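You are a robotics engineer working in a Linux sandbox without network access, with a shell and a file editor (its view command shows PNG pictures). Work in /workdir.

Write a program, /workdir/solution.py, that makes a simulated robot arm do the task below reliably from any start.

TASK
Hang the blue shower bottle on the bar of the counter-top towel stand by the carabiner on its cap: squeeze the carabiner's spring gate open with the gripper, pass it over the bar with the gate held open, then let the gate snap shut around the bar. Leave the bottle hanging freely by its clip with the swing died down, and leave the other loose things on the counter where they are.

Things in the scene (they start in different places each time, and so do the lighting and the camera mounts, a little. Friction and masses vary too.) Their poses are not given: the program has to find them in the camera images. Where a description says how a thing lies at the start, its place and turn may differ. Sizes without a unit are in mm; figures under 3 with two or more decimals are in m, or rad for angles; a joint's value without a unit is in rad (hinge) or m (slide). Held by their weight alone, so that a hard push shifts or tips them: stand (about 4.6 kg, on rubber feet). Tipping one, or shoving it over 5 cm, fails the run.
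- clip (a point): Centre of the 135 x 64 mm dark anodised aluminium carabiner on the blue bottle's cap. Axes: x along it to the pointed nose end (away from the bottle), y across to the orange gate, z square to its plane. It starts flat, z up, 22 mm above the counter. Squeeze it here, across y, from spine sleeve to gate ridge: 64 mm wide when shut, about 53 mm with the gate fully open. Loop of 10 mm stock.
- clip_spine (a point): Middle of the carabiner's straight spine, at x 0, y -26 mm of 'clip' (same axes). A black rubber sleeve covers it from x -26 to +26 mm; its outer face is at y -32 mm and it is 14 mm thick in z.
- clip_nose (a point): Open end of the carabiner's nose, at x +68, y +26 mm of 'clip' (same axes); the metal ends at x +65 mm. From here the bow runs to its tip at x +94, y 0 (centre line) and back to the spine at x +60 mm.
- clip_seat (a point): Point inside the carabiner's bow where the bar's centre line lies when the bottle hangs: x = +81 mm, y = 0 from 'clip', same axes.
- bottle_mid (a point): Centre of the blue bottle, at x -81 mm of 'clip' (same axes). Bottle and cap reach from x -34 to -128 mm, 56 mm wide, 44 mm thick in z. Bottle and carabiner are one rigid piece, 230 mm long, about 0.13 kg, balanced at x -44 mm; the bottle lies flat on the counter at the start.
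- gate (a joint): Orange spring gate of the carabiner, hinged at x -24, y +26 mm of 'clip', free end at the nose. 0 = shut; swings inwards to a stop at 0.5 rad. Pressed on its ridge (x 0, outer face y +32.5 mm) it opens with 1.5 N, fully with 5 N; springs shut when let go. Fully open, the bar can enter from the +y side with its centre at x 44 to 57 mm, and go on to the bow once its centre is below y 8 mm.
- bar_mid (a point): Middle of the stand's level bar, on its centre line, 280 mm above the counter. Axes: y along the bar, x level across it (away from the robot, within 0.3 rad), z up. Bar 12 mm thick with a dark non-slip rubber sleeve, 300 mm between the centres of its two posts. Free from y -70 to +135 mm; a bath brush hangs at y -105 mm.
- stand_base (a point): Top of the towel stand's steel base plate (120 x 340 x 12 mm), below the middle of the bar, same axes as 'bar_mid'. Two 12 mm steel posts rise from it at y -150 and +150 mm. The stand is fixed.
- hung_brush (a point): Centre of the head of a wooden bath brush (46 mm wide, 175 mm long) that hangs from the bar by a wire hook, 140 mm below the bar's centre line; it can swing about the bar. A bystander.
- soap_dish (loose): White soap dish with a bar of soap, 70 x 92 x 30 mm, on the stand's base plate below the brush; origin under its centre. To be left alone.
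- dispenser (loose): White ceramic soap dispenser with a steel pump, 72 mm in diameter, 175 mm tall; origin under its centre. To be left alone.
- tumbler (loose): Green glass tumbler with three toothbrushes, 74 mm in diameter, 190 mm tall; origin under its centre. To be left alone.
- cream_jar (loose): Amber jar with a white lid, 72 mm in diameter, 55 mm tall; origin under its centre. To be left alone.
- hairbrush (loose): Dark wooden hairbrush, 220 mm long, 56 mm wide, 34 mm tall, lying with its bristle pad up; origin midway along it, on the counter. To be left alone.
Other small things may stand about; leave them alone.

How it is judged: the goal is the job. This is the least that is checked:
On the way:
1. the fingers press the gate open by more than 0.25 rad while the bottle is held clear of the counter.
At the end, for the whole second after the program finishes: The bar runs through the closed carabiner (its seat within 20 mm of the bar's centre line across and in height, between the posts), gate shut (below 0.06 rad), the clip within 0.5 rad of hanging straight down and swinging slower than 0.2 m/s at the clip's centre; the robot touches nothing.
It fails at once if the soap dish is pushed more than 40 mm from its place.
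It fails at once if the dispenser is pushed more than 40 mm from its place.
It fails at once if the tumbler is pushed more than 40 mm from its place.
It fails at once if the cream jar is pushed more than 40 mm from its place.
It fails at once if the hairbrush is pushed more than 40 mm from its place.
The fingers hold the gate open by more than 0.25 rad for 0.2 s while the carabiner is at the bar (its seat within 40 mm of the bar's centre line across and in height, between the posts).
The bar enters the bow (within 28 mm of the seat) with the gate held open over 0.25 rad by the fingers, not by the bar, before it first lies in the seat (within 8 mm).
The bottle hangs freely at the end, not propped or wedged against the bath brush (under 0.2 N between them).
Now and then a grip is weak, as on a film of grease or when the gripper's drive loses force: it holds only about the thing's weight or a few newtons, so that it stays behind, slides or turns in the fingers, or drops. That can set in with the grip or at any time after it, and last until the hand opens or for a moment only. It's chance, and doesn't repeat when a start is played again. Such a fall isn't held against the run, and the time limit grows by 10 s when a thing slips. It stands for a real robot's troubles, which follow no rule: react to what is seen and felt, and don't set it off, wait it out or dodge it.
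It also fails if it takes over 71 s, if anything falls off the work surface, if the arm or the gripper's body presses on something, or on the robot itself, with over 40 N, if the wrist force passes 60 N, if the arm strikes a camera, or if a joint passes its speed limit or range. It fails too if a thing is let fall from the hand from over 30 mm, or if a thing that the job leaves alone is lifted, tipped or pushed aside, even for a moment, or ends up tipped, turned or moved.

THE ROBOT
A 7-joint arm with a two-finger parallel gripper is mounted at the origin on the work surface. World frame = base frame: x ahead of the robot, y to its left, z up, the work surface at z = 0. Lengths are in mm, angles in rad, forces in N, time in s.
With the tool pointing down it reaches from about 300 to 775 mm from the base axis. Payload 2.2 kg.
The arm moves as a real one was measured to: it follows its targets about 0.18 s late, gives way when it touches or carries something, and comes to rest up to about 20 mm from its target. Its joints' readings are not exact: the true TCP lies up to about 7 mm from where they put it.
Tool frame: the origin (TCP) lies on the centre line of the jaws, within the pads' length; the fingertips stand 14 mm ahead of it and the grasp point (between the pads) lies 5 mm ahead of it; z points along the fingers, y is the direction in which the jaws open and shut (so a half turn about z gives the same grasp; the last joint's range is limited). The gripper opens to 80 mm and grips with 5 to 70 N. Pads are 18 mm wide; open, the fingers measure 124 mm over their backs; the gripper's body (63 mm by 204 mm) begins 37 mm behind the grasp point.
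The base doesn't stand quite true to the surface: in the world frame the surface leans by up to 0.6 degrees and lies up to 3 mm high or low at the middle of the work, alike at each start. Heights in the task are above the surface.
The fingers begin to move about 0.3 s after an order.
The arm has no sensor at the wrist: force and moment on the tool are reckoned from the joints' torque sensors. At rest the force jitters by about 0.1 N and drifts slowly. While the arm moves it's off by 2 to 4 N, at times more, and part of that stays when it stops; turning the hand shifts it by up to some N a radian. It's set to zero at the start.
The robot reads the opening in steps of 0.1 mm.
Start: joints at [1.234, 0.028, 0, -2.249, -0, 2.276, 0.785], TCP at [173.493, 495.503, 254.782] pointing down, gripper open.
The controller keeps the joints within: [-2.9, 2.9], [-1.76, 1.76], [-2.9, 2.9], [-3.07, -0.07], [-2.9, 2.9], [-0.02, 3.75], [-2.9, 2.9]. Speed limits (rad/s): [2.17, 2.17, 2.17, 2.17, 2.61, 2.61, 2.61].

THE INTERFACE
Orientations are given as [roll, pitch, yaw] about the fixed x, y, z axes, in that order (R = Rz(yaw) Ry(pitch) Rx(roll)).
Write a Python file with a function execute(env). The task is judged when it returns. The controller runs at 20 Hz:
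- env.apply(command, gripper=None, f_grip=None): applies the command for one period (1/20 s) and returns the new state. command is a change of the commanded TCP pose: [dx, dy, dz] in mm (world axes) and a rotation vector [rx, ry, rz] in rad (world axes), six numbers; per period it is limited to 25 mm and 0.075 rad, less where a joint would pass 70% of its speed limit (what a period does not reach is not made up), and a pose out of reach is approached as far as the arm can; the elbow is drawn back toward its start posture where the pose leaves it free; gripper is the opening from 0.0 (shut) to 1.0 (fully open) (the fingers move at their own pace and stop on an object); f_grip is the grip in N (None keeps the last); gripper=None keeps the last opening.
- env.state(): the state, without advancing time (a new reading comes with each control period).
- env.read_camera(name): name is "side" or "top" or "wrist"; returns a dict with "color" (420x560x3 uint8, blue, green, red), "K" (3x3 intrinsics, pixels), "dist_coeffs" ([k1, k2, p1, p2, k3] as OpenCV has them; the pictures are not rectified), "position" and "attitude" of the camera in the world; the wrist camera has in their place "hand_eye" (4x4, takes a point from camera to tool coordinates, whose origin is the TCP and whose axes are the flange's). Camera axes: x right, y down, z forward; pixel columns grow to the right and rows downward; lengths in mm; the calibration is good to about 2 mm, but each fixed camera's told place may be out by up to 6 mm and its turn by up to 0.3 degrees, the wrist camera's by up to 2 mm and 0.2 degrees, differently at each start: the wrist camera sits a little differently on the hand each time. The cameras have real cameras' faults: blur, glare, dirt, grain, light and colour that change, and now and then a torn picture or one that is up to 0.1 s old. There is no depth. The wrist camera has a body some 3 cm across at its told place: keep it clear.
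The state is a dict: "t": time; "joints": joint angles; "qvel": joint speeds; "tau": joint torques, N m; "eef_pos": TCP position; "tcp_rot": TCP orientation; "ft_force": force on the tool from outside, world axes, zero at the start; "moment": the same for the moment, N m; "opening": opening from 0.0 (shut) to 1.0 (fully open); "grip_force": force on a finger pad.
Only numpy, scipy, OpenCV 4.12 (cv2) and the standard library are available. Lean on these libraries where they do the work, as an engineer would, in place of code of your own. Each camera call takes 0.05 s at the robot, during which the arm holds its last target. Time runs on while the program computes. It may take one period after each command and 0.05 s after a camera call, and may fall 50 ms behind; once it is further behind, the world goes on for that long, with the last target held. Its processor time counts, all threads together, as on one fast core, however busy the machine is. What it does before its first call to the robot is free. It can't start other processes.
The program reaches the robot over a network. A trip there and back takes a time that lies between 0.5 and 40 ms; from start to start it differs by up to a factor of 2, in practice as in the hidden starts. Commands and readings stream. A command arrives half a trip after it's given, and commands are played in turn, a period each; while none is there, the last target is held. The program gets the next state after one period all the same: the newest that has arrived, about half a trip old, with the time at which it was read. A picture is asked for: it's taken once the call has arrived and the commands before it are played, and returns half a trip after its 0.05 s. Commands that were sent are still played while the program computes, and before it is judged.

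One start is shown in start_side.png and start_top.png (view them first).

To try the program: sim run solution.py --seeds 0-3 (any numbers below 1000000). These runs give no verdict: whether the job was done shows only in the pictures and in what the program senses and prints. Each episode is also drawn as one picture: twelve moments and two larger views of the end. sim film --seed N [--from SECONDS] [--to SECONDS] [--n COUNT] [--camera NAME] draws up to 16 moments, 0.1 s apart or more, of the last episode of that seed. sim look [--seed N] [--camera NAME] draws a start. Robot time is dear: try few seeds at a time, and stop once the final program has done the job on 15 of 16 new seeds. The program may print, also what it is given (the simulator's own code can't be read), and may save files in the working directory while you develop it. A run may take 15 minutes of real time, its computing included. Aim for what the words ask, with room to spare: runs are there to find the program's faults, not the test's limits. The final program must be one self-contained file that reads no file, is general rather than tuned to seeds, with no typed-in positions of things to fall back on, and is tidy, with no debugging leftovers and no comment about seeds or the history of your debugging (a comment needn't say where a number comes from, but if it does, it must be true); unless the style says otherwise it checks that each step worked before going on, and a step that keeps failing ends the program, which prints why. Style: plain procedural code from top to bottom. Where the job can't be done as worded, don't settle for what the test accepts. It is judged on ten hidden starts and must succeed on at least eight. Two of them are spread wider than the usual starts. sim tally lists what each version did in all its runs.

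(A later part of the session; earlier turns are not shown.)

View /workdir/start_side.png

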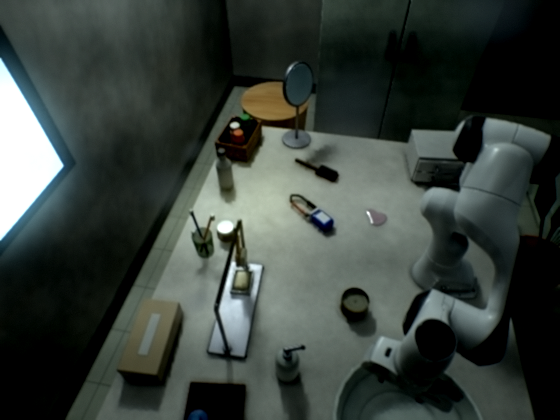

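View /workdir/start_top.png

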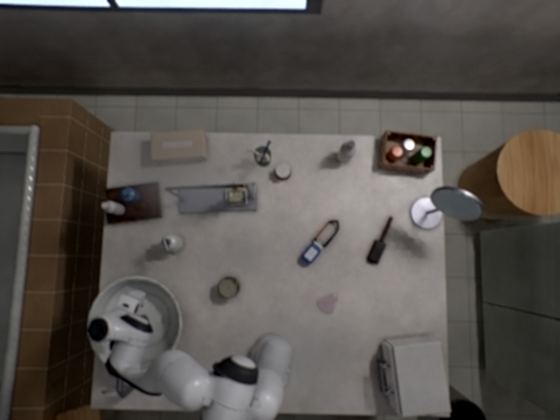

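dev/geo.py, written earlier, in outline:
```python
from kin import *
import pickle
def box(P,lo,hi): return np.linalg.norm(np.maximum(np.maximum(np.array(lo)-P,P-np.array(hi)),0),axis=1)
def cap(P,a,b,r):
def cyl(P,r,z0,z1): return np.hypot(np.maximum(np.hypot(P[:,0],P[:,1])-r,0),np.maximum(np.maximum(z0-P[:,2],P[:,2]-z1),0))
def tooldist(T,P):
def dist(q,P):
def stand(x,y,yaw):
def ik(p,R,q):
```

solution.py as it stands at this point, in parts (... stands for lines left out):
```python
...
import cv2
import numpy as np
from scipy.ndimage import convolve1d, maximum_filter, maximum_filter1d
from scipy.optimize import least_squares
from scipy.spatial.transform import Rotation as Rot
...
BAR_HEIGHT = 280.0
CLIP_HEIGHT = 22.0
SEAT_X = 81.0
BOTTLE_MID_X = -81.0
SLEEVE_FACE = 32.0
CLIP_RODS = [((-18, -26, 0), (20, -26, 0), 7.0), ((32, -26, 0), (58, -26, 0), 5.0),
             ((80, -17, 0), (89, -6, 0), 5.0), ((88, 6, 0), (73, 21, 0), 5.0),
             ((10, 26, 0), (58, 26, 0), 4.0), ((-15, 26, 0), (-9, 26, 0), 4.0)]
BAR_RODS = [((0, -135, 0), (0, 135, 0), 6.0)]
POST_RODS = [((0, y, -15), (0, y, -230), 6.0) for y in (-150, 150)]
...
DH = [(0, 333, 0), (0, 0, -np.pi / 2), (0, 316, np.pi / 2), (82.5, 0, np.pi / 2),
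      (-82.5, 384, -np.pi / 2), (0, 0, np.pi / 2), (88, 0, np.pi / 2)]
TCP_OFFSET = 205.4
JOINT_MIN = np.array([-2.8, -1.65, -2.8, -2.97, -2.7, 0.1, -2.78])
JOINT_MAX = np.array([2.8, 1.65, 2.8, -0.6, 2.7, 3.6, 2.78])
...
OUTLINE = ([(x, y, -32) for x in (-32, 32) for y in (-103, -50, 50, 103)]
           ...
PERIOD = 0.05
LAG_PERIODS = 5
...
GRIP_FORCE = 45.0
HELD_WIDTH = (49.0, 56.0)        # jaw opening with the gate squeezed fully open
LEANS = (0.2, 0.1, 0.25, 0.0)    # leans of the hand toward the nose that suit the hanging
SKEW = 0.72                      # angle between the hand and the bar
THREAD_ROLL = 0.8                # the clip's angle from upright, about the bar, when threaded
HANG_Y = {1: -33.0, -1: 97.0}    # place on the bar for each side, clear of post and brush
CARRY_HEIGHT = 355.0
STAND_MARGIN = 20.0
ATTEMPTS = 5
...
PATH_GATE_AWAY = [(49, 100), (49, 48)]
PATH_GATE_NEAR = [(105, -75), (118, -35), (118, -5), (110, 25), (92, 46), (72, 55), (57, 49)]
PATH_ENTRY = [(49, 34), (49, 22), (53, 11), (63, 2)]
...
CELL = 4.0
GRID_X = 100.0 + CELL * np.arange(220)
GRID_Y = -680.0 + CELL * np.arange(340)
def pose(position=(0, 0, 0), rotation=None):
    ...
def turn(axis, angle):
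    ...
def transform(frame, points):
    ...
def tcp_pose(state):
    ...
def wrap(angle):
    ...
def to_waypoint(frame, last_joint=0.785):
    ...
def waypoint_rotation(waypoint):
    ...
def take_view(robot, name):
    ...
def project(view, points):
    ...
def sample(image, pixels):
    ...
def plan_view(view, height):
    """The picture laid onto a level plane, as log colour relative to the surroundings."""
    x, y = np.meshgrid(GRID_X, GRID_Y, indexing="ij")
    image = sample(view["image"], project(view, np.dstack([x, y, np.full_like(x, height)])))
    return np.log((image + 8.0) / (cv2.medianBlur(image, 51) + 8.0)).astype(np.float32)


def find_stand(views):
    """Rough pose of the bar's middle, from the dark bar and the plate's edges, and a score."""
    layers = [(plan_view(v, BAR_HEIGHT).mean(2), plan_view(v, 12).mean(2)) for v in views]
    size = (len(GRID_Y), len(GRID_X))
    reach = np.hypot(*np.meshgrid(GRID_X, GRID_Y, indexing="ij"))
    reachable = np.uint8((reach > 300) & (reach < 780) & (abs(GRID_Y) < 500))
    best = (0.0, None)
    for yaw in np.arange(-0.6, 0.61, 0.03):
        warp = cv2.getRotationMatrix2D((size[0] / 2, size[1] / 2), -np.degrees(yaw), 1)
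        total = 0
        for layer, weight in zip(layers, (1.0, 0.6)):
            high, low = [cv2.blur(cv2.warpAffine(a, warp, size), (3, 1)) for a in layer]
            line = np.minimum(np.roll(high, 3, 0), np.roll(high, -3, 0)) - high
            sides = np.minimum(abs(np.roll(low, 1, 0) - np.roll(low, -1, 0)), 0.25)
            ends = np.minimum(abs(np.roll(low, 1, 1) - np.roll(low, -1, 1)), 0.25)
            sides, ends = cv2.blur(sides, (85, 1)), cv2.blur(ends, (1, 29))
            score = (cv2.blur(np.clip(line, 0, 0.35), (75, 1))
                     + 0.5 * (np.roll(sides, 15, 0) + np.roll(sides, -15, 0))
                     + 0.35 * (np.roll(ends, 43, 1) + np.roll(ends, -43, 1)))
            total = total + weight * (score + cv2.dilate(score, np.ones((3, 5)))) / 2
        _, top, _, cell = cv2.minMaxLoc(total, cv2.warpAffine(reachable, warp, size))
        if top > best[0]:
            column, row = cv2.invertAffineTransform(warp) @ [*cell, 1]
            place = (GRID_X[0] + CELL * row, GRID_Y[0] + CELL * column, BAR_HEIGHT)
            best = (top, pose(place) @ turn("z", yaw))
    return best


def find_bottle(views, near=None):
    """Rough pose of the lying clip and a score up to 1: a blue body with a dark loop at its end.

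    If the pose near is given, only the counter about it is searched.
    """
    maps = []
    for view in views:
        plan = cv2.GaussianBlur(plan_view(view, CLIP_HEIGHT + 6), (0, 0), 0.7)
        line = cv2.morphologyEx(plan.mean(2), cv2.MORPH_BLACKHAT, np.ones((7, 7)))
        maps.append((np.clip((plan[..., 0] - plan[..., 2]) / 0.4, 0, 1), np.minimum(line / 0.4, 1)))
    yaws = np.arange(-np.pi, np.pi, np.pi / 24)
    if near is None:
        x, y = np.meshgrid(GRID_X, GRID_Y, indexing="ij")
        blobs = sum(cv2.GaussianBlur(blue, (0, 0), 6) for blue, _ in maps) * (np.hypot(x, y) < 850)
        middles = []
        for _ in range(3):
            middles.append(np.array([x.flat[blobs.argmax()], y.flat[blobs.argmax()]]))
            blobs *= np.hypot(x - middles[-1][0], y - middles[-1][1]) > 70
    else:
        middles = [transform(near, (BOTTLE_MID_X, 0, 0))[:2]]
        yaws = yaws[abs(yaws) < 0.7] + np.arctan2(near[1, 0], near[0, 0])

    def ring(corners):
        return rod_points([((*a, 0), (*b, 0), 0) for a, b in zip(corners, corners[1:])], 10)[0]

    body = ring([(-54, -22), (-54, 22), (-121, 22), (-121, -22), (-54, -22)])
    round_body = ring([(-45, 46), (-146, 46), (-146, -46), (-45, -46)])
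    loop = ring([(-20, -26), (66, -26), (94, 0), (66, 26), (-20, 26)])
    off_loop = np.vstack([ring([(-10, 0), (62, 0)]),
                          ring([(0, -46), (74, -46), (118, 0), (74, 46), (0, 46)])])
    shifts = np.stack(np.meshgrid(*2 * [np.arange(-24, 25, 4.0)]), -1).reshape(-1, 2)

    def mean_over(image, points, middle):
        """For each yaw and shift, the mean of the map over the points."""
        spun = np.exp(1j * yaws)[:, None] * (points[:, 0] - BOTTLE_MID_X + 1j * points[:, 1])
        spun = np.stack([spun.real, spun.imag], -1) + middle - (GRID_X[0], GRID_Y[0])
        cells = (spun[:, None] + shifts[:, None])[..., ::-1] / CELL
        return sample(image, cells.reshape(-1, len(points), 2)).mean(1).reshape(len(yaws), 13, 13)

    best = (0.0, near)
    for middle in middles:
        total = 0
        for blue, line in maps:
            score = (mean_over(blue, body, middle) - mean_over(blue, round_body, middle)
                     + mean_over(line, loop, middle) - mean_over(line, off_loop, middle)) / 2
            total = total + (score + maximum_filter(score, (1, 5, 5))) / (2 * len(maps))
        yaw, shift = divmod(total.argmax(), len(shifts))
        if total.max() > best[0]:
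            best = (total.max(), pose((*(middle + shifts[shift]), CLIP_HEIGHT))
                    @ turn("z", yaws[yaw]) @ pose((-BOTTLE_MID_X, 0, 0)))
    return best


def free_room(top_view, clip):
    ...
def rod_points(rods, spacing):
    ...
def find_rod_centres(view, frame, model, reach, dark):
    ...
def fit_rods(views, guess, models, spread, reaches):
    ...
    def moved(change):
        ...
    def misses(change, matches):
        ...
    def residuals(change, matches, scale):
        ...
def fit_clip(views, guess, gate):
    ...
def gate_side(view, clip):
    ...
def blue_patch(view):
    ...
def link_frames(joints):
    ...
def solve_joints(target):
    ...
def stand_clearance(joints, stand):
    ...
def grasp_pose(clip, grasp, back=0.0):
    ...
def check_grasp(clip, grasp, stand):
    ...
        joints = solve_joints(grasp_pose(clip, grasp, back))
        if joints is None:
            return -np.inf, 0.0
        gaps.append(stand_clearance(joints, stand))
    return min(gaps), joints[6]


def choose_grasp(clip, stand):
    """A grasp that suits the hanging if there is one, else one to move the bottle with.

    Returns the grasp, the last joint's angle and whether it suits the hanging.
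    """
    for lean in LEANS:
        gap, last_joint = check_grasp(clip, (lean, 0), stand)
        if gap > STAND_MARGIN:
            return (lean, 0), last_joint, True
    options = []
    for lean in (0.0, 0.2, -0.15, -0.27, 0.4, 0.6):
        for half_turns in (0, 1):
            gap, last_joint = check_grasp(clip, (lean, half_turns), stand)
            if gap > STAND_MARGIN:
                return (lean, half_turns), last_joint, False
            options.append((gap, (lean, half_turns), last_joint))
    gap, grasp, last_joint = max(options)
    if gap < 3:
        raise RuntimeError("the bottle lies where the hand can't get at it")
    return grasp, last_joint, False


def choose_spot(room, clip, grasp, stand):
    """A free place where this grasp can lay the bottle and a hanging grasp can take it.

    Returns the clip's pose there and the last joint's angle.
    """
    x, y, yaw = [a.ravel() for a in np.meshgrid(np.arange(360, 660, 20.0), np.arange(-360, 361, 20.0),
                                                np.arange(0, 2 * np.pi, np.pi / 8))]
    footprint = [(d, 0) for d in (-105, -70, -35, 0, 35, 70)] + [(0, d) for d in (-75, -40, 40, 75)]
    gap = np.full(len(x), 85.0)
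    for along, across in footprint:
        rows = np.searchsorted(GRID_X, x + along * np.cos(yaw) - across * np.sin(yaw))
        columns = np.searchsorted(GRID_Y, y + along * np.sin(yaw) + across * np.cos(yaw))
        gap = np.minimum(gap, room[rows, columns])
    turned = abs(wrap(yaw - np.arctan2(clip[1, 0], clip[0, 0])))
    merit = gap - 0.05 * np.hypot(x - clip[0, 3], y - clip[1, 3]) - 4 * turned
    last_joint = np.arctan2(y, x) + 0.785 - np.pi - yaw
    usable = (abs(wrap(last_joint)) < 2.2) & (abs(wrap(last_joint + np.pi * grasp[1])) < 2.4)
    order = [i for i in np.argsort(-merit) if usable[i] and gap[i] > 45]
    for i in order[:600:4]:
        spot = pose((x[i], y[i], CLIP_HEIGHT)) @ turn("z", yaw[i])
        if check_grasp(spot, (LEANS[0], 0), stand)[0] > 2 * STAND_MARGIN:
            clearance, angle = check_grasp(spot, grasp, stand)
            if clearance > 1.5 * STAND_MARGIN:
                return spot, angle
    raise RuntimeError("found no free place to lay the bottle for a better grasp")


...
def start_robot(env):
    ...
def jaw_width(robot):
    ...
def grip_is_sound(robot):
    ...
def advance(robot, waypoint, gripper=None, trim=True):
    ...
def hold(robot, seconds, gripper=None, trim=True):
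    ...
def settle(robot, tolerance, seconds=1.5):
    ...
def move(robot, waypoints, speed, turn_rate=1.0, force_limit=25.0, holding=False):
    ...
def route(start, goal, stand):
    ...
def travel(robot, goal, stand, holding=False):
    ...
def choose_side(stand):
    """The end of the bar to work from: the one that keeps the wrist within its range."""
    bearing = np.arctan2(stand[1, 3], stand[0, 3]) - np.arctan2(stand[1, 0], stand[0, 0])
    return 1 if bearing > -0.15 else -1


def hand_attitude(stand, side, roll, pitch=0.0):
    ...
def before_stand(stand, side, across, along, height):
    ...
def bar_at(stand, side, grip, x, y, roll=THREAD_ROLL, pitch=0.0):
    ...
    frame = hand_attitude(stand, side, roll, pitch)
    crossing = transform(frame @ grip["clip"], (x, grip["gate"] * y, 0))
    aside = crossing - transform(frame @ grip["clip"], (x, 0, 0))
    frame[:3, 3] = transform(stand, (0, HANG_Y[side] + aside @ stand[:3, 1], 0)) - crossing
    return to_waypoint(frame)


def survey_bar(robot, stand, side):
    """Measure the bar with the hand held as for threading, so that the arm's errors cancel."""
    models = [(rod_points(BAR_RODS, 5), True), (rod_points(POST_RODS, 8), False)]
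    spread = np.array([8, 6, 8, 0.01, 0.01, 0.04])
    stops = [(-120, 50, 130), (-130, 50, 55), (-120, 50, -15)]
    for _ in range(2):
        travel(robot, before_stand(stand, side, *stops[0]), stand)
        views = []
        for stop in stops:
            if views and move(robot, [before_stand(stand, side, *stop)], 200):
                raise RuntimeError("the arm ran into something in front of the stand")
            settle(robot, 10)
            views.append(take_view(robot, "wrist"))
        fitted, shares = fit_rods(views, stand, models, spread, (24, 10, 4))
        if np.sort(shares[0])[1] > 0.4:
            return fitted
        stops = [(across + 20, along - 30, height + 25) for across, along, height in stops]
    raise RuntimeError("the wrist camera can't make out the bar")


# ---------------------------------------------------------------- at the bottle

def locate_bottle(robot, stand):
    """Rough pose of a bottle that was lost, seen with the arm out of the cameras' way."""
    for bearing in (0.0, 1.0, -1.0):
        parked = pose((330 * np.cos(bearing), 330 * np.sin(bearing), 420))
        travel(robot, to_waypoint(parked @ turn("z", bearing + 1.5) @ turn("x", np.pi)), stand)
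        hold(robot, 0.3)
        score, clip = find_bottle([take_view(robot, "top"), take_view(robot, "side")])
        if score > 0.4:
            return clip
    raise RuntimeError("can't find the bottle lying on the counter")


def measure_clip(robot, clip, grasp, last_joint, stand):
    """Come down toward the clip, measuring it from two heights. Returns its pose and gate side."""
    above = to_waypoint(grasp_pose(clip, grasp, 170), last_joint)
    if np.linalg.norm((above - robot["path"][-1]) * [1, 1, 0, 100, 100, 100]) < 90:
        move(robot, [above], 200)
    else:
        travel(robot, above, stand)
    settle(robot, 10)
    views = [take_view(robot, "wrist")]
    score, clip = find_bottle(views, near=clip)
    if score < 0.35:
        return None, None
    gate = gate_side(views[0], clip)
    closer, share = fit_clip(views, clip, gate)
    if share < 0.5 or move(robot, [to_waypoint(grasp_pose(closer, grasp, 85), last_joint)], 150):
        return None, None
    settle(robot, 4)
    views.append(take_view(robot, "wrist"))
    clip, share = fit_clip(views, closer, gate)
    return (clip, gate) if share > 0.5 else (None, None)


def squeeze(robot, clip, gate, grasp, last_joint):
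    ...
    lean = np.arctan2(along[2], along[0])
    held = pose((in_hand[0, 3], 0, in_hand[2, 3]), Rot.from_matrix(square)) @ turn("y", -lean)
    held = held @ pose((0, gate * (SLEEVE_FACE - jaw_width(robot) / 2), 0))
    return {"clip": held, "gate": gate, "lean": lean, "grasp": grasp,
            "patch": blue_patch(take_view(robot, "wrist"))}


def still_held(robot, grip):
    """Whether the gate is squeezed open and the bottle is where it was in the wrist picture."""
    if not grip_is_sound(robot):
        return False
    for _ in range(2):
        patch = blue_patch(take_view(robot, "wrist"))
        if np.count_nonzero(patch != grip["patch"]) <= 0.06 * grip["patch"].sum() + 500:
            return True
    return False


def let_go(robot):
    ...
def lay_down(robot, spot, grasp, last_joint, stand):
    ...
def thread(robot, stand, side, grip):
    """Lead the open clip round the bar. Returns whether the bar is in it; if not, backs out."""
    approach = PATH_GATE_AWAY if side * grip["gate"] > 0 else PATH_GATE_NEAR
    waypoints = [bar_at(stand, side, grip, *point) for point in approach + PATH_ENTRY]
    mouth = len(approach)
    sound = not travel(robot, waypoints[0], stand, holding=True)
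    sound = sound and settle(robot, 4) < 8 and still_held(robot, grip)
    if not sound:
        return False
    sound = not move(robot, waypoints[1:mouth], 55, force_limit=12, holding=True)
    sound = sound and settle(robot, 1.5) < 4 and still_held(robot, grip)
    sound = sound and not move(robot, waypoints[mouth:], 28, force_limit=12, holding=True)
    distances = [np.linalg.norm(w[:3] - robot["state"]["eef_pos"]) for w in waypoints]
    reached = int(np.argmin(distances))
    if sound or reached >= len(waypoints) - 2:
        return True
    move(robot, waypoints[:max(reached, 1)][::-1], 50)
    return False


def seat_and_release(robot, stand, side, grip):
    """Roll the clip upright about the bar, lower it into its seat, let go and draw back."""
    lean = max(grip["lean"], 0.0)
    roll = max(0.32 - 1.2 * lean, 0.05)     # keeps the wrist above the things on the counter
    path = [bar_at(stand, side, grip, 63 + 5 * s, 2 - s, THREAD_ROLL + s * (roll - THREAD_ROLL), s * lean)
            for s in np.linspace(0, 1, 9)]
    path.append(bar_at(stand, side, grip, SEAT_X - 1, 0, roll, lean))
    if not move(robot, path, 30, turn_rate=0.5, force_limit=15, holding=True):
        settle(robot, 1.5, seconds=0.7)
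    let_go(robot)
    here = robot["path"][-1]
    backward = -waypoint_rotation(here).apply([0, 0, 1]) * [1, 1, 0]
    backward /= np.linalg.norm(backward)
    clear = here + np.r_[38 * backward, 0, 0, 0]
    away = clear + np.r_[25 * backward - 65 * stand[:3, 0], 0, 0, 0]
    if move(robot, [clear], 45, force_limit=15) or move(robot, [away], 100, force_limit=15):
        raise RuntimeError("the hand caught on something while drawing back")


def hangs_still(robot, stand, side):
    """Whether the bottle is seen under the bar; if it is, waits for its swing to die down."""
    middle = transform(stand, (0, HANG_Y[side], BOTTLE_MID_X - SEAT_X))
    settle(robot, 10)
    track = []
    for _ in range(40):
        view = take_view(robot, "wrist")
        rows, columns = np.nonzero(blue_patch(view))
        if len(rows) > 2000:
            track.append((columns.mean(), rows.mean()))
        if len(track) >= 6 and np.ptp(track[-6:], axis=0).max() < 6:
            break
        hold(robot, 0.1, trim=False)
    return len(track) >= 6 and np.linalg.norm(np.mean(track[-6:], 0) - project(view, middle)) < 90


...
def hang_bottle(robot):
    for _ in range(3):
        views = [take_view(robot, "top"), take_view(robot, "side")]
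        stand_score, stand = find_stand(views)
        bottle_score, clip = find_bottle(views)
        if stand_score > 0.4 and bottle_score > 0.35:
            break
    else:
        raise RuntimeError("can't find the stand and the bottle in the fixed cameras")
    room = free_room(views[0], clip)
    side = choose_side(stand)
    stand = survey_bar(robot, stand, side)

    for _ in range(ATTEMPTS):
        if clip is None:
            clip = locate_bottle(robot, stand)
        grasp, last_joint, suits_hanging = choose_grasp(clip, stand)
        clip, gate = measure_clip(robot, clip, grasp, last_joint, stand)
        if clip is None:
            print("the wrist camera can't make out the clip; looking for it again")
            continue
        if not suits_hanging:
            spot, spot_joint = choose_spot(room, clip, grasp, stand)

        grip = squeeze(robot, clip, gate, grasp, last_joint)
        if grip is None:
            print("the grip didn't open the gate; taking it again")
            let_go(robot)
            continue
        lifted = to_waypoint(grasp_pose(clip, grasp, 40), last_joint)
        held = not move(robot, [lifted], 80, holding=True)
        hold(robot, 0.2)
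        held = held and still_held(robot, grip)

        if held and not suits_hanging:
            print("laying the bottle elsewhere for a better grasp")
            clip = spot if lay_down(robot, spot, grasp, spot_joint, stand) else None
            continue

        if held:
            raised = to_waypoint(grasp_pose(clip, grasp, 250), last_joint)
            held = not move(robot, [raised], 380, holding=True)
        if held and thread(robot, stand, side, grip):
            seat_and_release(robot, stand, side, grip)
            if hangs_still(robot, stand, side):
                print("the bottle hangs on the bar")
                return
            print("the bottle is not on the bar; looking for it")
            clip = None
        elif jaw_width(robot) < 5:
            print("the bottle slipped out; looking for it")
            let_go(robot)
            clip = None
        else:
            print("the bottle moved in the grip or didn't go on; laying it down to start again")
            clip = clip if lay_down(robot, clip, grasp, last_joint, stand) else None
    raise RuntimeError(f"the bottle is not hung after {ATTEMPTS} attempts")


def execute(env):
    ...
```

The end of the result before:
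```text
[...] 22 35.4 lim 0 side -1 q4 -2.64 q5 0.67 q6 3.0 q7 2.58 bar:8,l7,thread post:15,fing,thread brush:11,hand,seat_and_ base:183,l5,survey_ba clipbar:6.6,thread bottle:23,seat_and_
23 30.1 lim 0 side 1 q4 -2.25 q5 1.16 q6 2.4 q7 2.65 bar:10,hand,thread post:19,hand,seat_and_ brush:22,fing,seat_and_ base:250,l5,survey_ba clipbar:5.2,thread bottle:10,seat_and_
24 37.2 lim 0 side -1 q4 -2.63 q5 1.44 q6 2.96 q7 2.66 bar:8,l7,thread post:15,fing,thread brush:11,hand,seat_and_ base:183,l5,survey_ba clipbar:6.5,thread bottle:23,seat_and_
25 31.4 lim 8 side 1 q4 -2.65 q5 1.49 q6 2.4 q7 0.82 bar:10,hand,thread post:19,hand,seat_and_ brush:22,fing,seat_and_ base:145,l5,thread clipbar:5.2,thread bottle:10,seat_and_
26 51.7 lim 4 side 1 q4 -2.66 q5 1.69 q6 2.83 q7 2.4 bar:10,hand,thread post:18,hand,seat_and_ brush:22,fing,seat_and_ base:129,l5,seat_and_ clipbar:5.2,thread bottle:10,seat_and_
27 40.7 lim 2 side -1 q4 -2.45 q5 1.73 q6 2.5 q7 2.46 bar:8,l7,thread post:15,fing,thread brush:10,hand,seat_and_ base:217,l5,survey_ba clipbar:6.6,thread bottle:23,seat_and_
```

```bash
cd /workdir; sed -i 's/-1: 97.0}/-1: 104.0}/; s/bearing > -0.15 else/bearing > -0.03 else/' solution.py; cat > dev/wrap_tail.py <<'E'

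# ---- development logging
import pickle as _pk
_LOG={'steps':[],'views':[],'calls':[]}
_now={'ph':''}
def _show(v):
    if isinstance(v,np.ndarray) and v.shape==(4,4): return np.round(np.r_[v[:3,3],Rot.from_matrix(v[:3,:3]).as_euler('xyz')],2).tolist()
    if isinstance(v,dict): return {k:_show(x) for k,x in v.items() if k!='patch'}
    if isinstance(v,tuple): return [_show(x) for x in v]
    if isinstance(v,(float,np.floating,np.ndarray)): return np.round(np.float64(v),2).tolist()
    return v
def _wrap(name,quiet=False):
    f=globals()[name]
    def g(*a,**k):
        old=_now['ph']
        if not quiet:_now['ph']=name
        r=f(*a,**k);_now['ph']=old
        t=_now['env'].state()['t'];_LOG['calls'].append((t,name,r))
        if not quiet or (name=='move' and r) or name=='settle' and a[1]<5: print('%.1f'%t,name,_show(r))
        return r
    globals()[name]=g
for _n in('find_stand','find_bottle','fit_rods','survey_bar','choose_grasp','choose_spot','measure_clip','squeeze','still_held','lay_down','thread','seat_and_release','hangs_still','locate_bottle'):_wrap(_n)
_wrap('move',True);_wrap('settle',True)
_adv=advance
def advance(robot,w,*a,**k):
    due=robot['path'][-LAG_PERIODS+1];r=_adv(robot,w,*a,**k);_LOG['steps'].append((_now['ph'],w,due,robot['state']));return r
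_tv=take_view
def take_view(robot,name):
    v=_tv(robot,name);_LOG['views'].append((_now['ph'],robot['env'].state(),v));return v
_ex=execute
def execute(env):
    _now['env']=env
    try:_ex(env)
    finally:
        tag='%.2f'%_LOG['views'][0][2]['frame'][0,3];print('TAG',tag);_pk.dump(_LOG,open('dev/data/log_%s.pkl'%tag,'wb'))
E
cat > dev/run.sh <<'E'
cd /workdir; cat solution.py dev/wrap_tail.py $2 > dev/logged.py; sim run dev/logged.py --seeds $1 > dev/o.txt
python3 - <<'P'
import re,os
t=open('dev/o.txt').read()
for s,tag in re.findall(r'seed (\d+): .*?TAG (\S+)',t,re.S):
    os.rename(f'dev/data/log_{tag}.pkl',f'dev/data/L{s}.pkl')
P
cat dev/o.txt
E
cat > dev/views.py <<'E'
import sys,pickle;sys.path.insert(0,'/workdir')
from solution import *
L=pickle.load(open(f'/workdir/dev/data/L{sys.argv[1]}.pkl','rb'))
st=[r for t,n,r in L['calls'] if n=='survey_bar']
o=[];nh=0
for ph,s,v in L['views']:
    if v['name']!='wrist' and not(len(sys.argv)>2 and s['t']>2):continue
    if ph=='hangs_still':
        nh+=1
        if nh>2:continue
    im=v['image'].copy()
    if st:
        for P in rod_points(BAR_RODS+POST_RODS,8)[0]:
            u=project(v,transform(st[0],P))
            if abs(u).max()<2000:cv2.circle(im,tuple(np.int32(u+.5)),1,(0,0,255),-1)
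    if ph=='measure_clip':
        c=[r for t,n,r in L['calls'] if n=='measure_clip' and t>=s['t']]
        if c and c[0][0] is not None:
            for P in rod_points(CLIP_RODS,4)[0]: cv2.circle(im,tuple(np.int32(project(v,transform(c[0][0],P*[1,c[0][1],1]))+.5)),1,(0,255,0),-1)
    if ph in('squeeze','still_held','hangs_still'): cv2.drawContours(im,cv2.findContours(blue_patch(v),0,1)[0],-1,(0,255,255),1)
    cv2.putText(im,'%.1f %s'%(s['t'],ph),(5,412),0,.6,(0,200,0),2);o.append(im)
o=o[:20];o+=[o[0]*0]*(-len(o)%4)
im=np.vstack([np.hstack(o[i:i+4]) for i in range(0,len(o),4)])
cv2.imwrite('/workdir/m.png',cv2.resize(im,None,fx=.85,fy=.85,interpolation=cv2.INTER_AREA))
E
bash dev/run.sh 2-3; python3 dev/views.py 2
```

View /workdir/m.png

```text
seed 2: ran (37.17 s, 0.74 s of it while the program computed)
  peaks (forces smoothed over 0.04 s; joint_speed as a share of its limit): {'wrist_N': 7.71, 'joint_speed': 0.68}
  printed:
    0.4 find_stand [1.02, [569.89, 197.75, 280.0, 0.0, 0.0, -0.15]]
    0.6 find_bottle [0.74, [621.31, -144.26, 22.0, 0.0, 0.0, -0.92]]
    6.6 fit_rods [[570.47, 197.59, 292.18, 0.01, -0.01, -0.15], [[0.98, 1.0, 1.0], [0.71, 0.89, 0.81]]]
    6.6 survey_bar [570.47, 197.59, 292.18, 0.01, -0.01, -0.15]
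    6.6 choose_grasp [[0.2, 0], -1.81, True]
    10.7 find_bottle [0.84, [617.31, -156.26, 22.0, 0.0, 0.0, -0.92]]
    10.8 fit_rods [[618.26, -159.54, 27.84, 0.0, 0.0, -0.93], 1.0]
    13.0 settle 1.1
    13.1 fit_rods [[619.23, -158.32, 27.85, 0.01, -0.0, -0.93], [[0.91, 0.95]]]
    13.1 measure_clip [[619.23, -158.32, 27.85, 0.01, -0.0, -0.93], 1]
    15.4 settle 2.19
    17.6 settle 1.43
    18.6 squeeze {'clip': [0.97, 6.73, 5.24, 3.14, 0.2, 3.14], 'gate': 1, 'lean': 0.2, 'grasp': [0.2, 0]}
    19.6 still_held True
    24.6 settle 5.81
    24.6 still_held True
    27.1 settle 2.35
    27.2 still_held True
    28.9 thread True
    31.6 settle 4.84
    34.4 seat_and_release None
    35.9 hangs_still True
    the bottle hangs on the bar
    TAG 418.04
seed 3: ran (47.06 s, 0.72 s of it while the program computed)
  peaks (forces smoothed over 0.04 s; joint_speed as a share of its limit): {'wrist_N': 13.15, 'joint_speed': 0.45}
  printed:
    0.4 find_stand [0.99, [555.4, -155.44, 280.0, 0.0, 0.0, 0.15]]
    0.6 find_bottle [0.79, [456.0, 191.0, 22.0, 0.0, 0.0, -1.57]]
    9.8 fit_rods [[551.16, -159.81, 279.0, -0.0, 0.01, 0.15], [[1.0, 1.0, 1.0], [1.0, 0.96, 0.96]]]
    9.8 survey_bar [551.16, -159.81, 279.0, -0.0, 0.01, 0.15]
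    9.8 choose_grasp [[0.2, 0], -1.05, True]
    15.6 find_bottle [0.78, [456.0, 187.0, 22.0, 0.0, 0.0, -1.57]]
    15.7 fit_rods [[460.99, 188.15, 30.97, 0.0, 0.0, -1.49], 0.98]
    17.8 settle 3.96
    17.9 fit_rods [[461.09, 188.25, 31.09, 0.01, 0.01, -1.49], [[1.0, 0.96]]]
    17.9 measure_clip [[461.09, 188.25, 31.09, 0.01, 0.01, -1.49], 1]
    19.6 settle 1.81
    21.9 settle 3.35
    22.9 squeeze {'clip': [-0.47, 6.66, 4.09, 3.14, 0.2, 3.14], 'gate': 1, 'lean': 0.2, 'grasp': [0.2, 0]}
    23.9 still_held True
    31.0 settle 3.77
    31.1 still_held True
    35.3 settle 2.91
    35.4 still_held True
    37.2 thread True
    39.8 settle 11.23
    42.7 seat_and_release None
    45.8 hangs_still True
    the bottle hangs on the bar
    TAG 431.07
seed 2 drawn, picture: /workdir/pics/film_33_2.png
seed 3 drawn, picture: /workdir/pics/film_33_3.png
2 run
```

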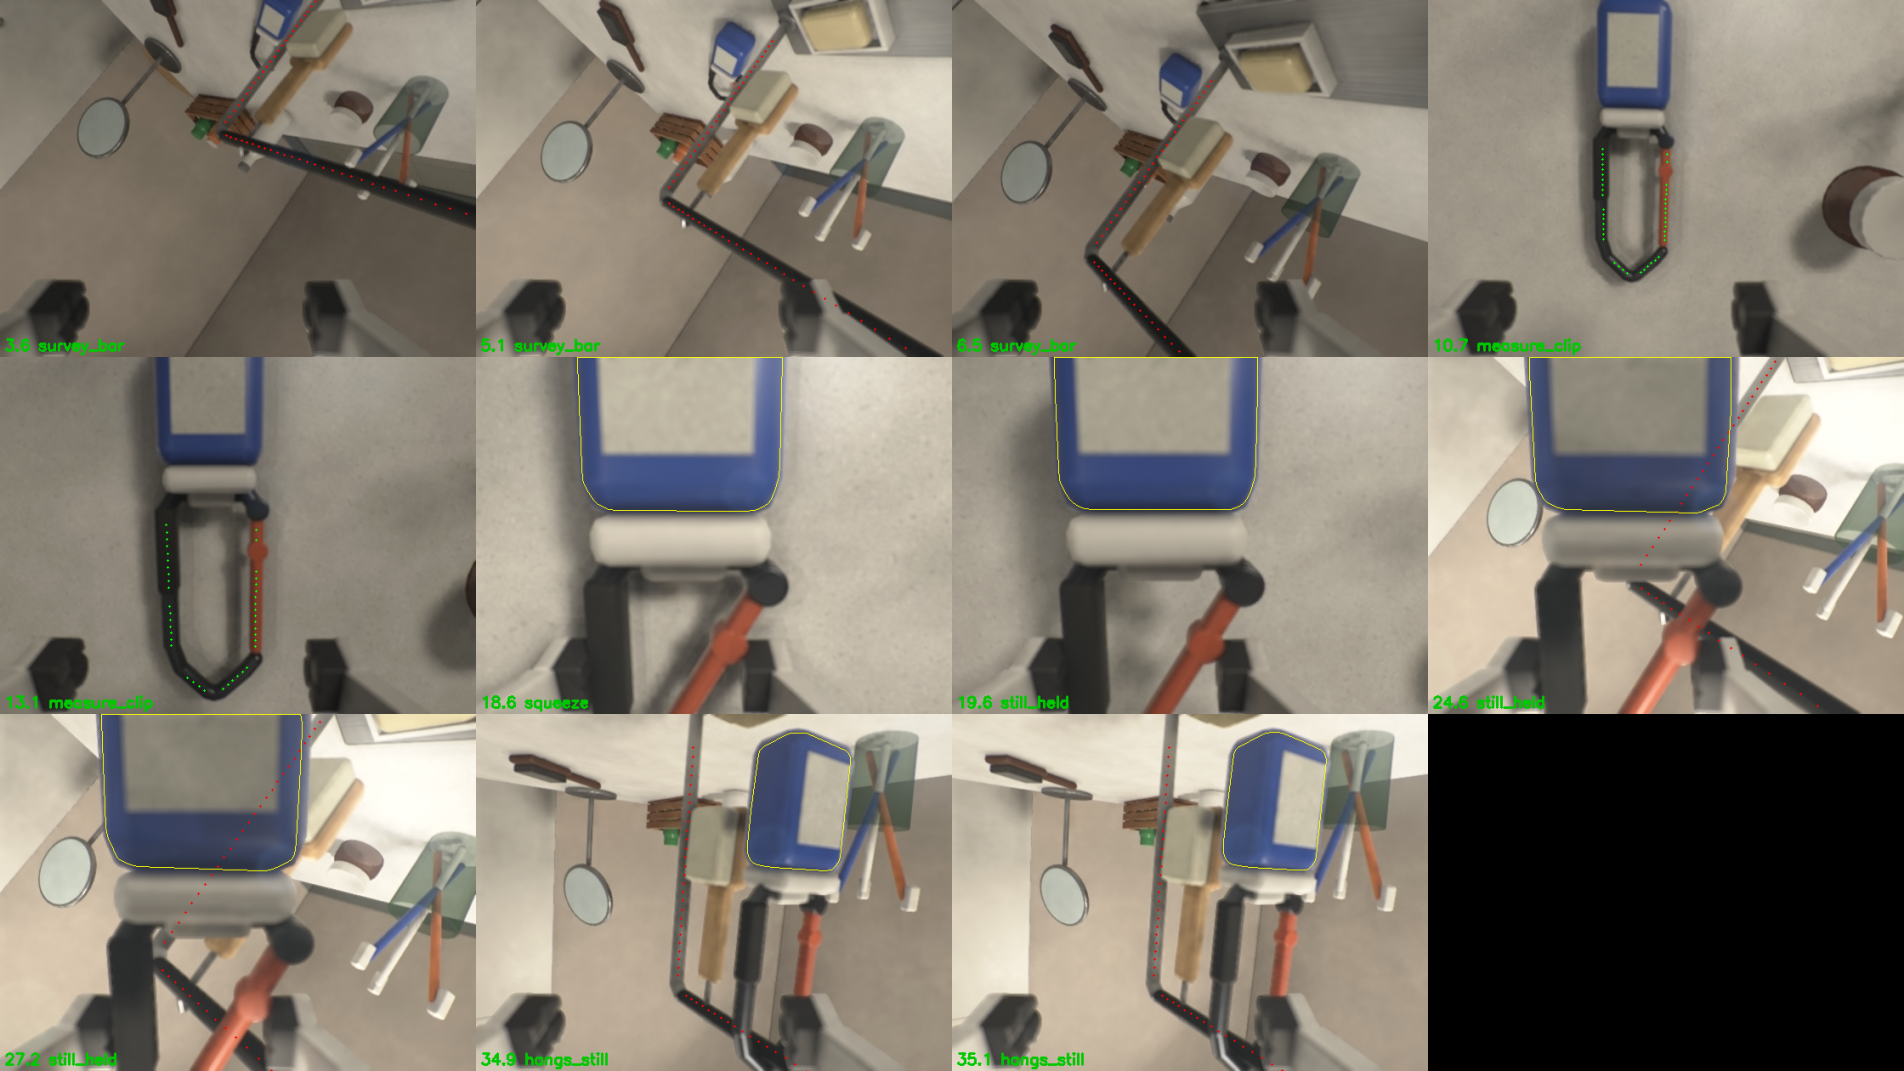

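View /workdir/pics/film_33_3.png

```bash
cd /workdir; cat > dev/plot.py <<'E'
import sys,pickle;sys.path.insert(0,'/workdir')
from solution import *
ims=[]
for seed in sys.argv[1:]:
    L=pickle.load(open(f'/workdir/dev/data/L{seed}.pkl','rb'));St=L['steps']
    t=np.array([s[3]['t'] for s in St]);e=np.array([s[3]['eef_pos']-s[2][:3] for s in St])
    r=np.array([(Rot.from_euler('xyz',s[3]['tcp_rot'])*waypoint_rotation(s[2]).inv()).as_rotvec()*57.3 for s in St])
    F=np.array([s[3]['ft_force'] for s in St]);w=np.array([[s[3]['opening']*80-53,s[3]['grip_force']/5] for s in St])
    q=np.array([s[3]['joints'][[0,2,6]] for s in St])
    W=1800;sx=W/t[-1]
    for d,sc,name in((e,12,'pos'),(r,4,'rot'),(F,20,'F'),(q,3,'q137')):
        H=200 if name=='pos' else 110
        im=np.full((H,W,3),255,np.uint8)
        for g in np.linspace(-sc,sc,7):cv2.line(im,(0,int(H/2-g/sc*H/2)),(W,int(H/2-g/sc*H/2)),(210,)*3 if g else (0,0,0))
        for g in range(int(t[-1])):
            cv2.line(im,(int(g*sx),0),(int(g*sx),H),(225,)*3)
            if g%2==0 and name=='pos':cv2.putText(im,str(g),(int(g*sx),H-3),0,.4,(0,0,0))
        for k in range(d.shape[1]):cv2.polylines(im,[np.int32(np.c_[t*sx,H/2-d[:,k]/sc*H/2])],False,[(0,0,255),(0,160,0),(255,0,0)][k])
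        for i in range(1,len(St)):
            if St[i][0]!=St[i-1][0] and name=='pos':cv2.putText(im,'|'+St[i][0],(int(t[i]*sx),12),0,.45,(0,0,0))
        cv2.putText(im,f'{seed} {name} +-{sc}',(3,28),0,.5,(0,0,0));ims.append(im)
cv2.imwrite('/workdir/m2.png',np.vstack(ims))
E
cat > dev/barpath.py <<'E'
import sys,pickle;sys.path.insert(0,'/workdir')
from solution import *
import geo
ims=[]
for seed in sys.argv[1:]:
    L=pickle.load(open(f'/workdir/dev/data/L{seed}.pkl','rb'))
    st=[r for t,n,r in L['calls'] if n=='survey_bar'][0];G=[(t,r) for t,n,r in L['calls'] if n=='squeeze' and r]
    im=np.full((420,420,3),255,np.uint8);px=lambda p:(int(230+p[1]*3),int(400-p[0]*3))
    R=[((-26,-26),(60,-26),5),((60,-26),(76,-22),5),((76,-22),(94,0),5),((94,0),(68,26),5),((-24,26),(52,-15.5),4)]
    for a,b,r in R:cv2.line(im,px(a),px(b),(90,90,90),r*6)
    cv2.line(im,px((32,-100)),px((32,100)),(0,0,0));m=[]
    for ph,w,d,s in L['steps']:
        if ph in('thread','seat_and_release') and 45<s['opening']*80<57:
            g=[r for t,r in G if t<s['t']][-1];T=np.linalg.inv(tcp_pose(s)@g['clip'])@st
            p=(T[:3,3]-T[:3,1]*T[2,3]/T[2,1])*[1,g['gate'],1];cv2.circle(im,px(p),2,(0,0,255) if ph=='thread' else (255,0,0),-1)
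            X=transform(T,[(0,y,0) for y in range(-150,150,2)])*[1,g['gate'],1]
            if ph=='thread':m.append((min(geo.cap(X,(*a,0),(*b,0),r+6).min() for a,b,r in R),geo.tooldist(tcp_pose(s),transform(st,[(0,y,0) for y in range(-150,150,2)]))['hand']-6))
            last=p
    cv2.putText(im,f'{seed} {np.min(m,0).round(1)} end {last[:2].round(1)}',(3,15),0,.5,(0,0,0));ims.append(im)
ims+=[ims[0]*0]*(-len(ims)%4)
cv2.imwrite('/workdir/m.png',np.vstack([np.hstack(ims[i:i+4]) for i in range(0,len(ims),4)]))
E
python3 dev/plot.py 2 3; cd dev; python3 barpath.py 2 3
```

View /workdir/m2.png

View /workdir/m.png

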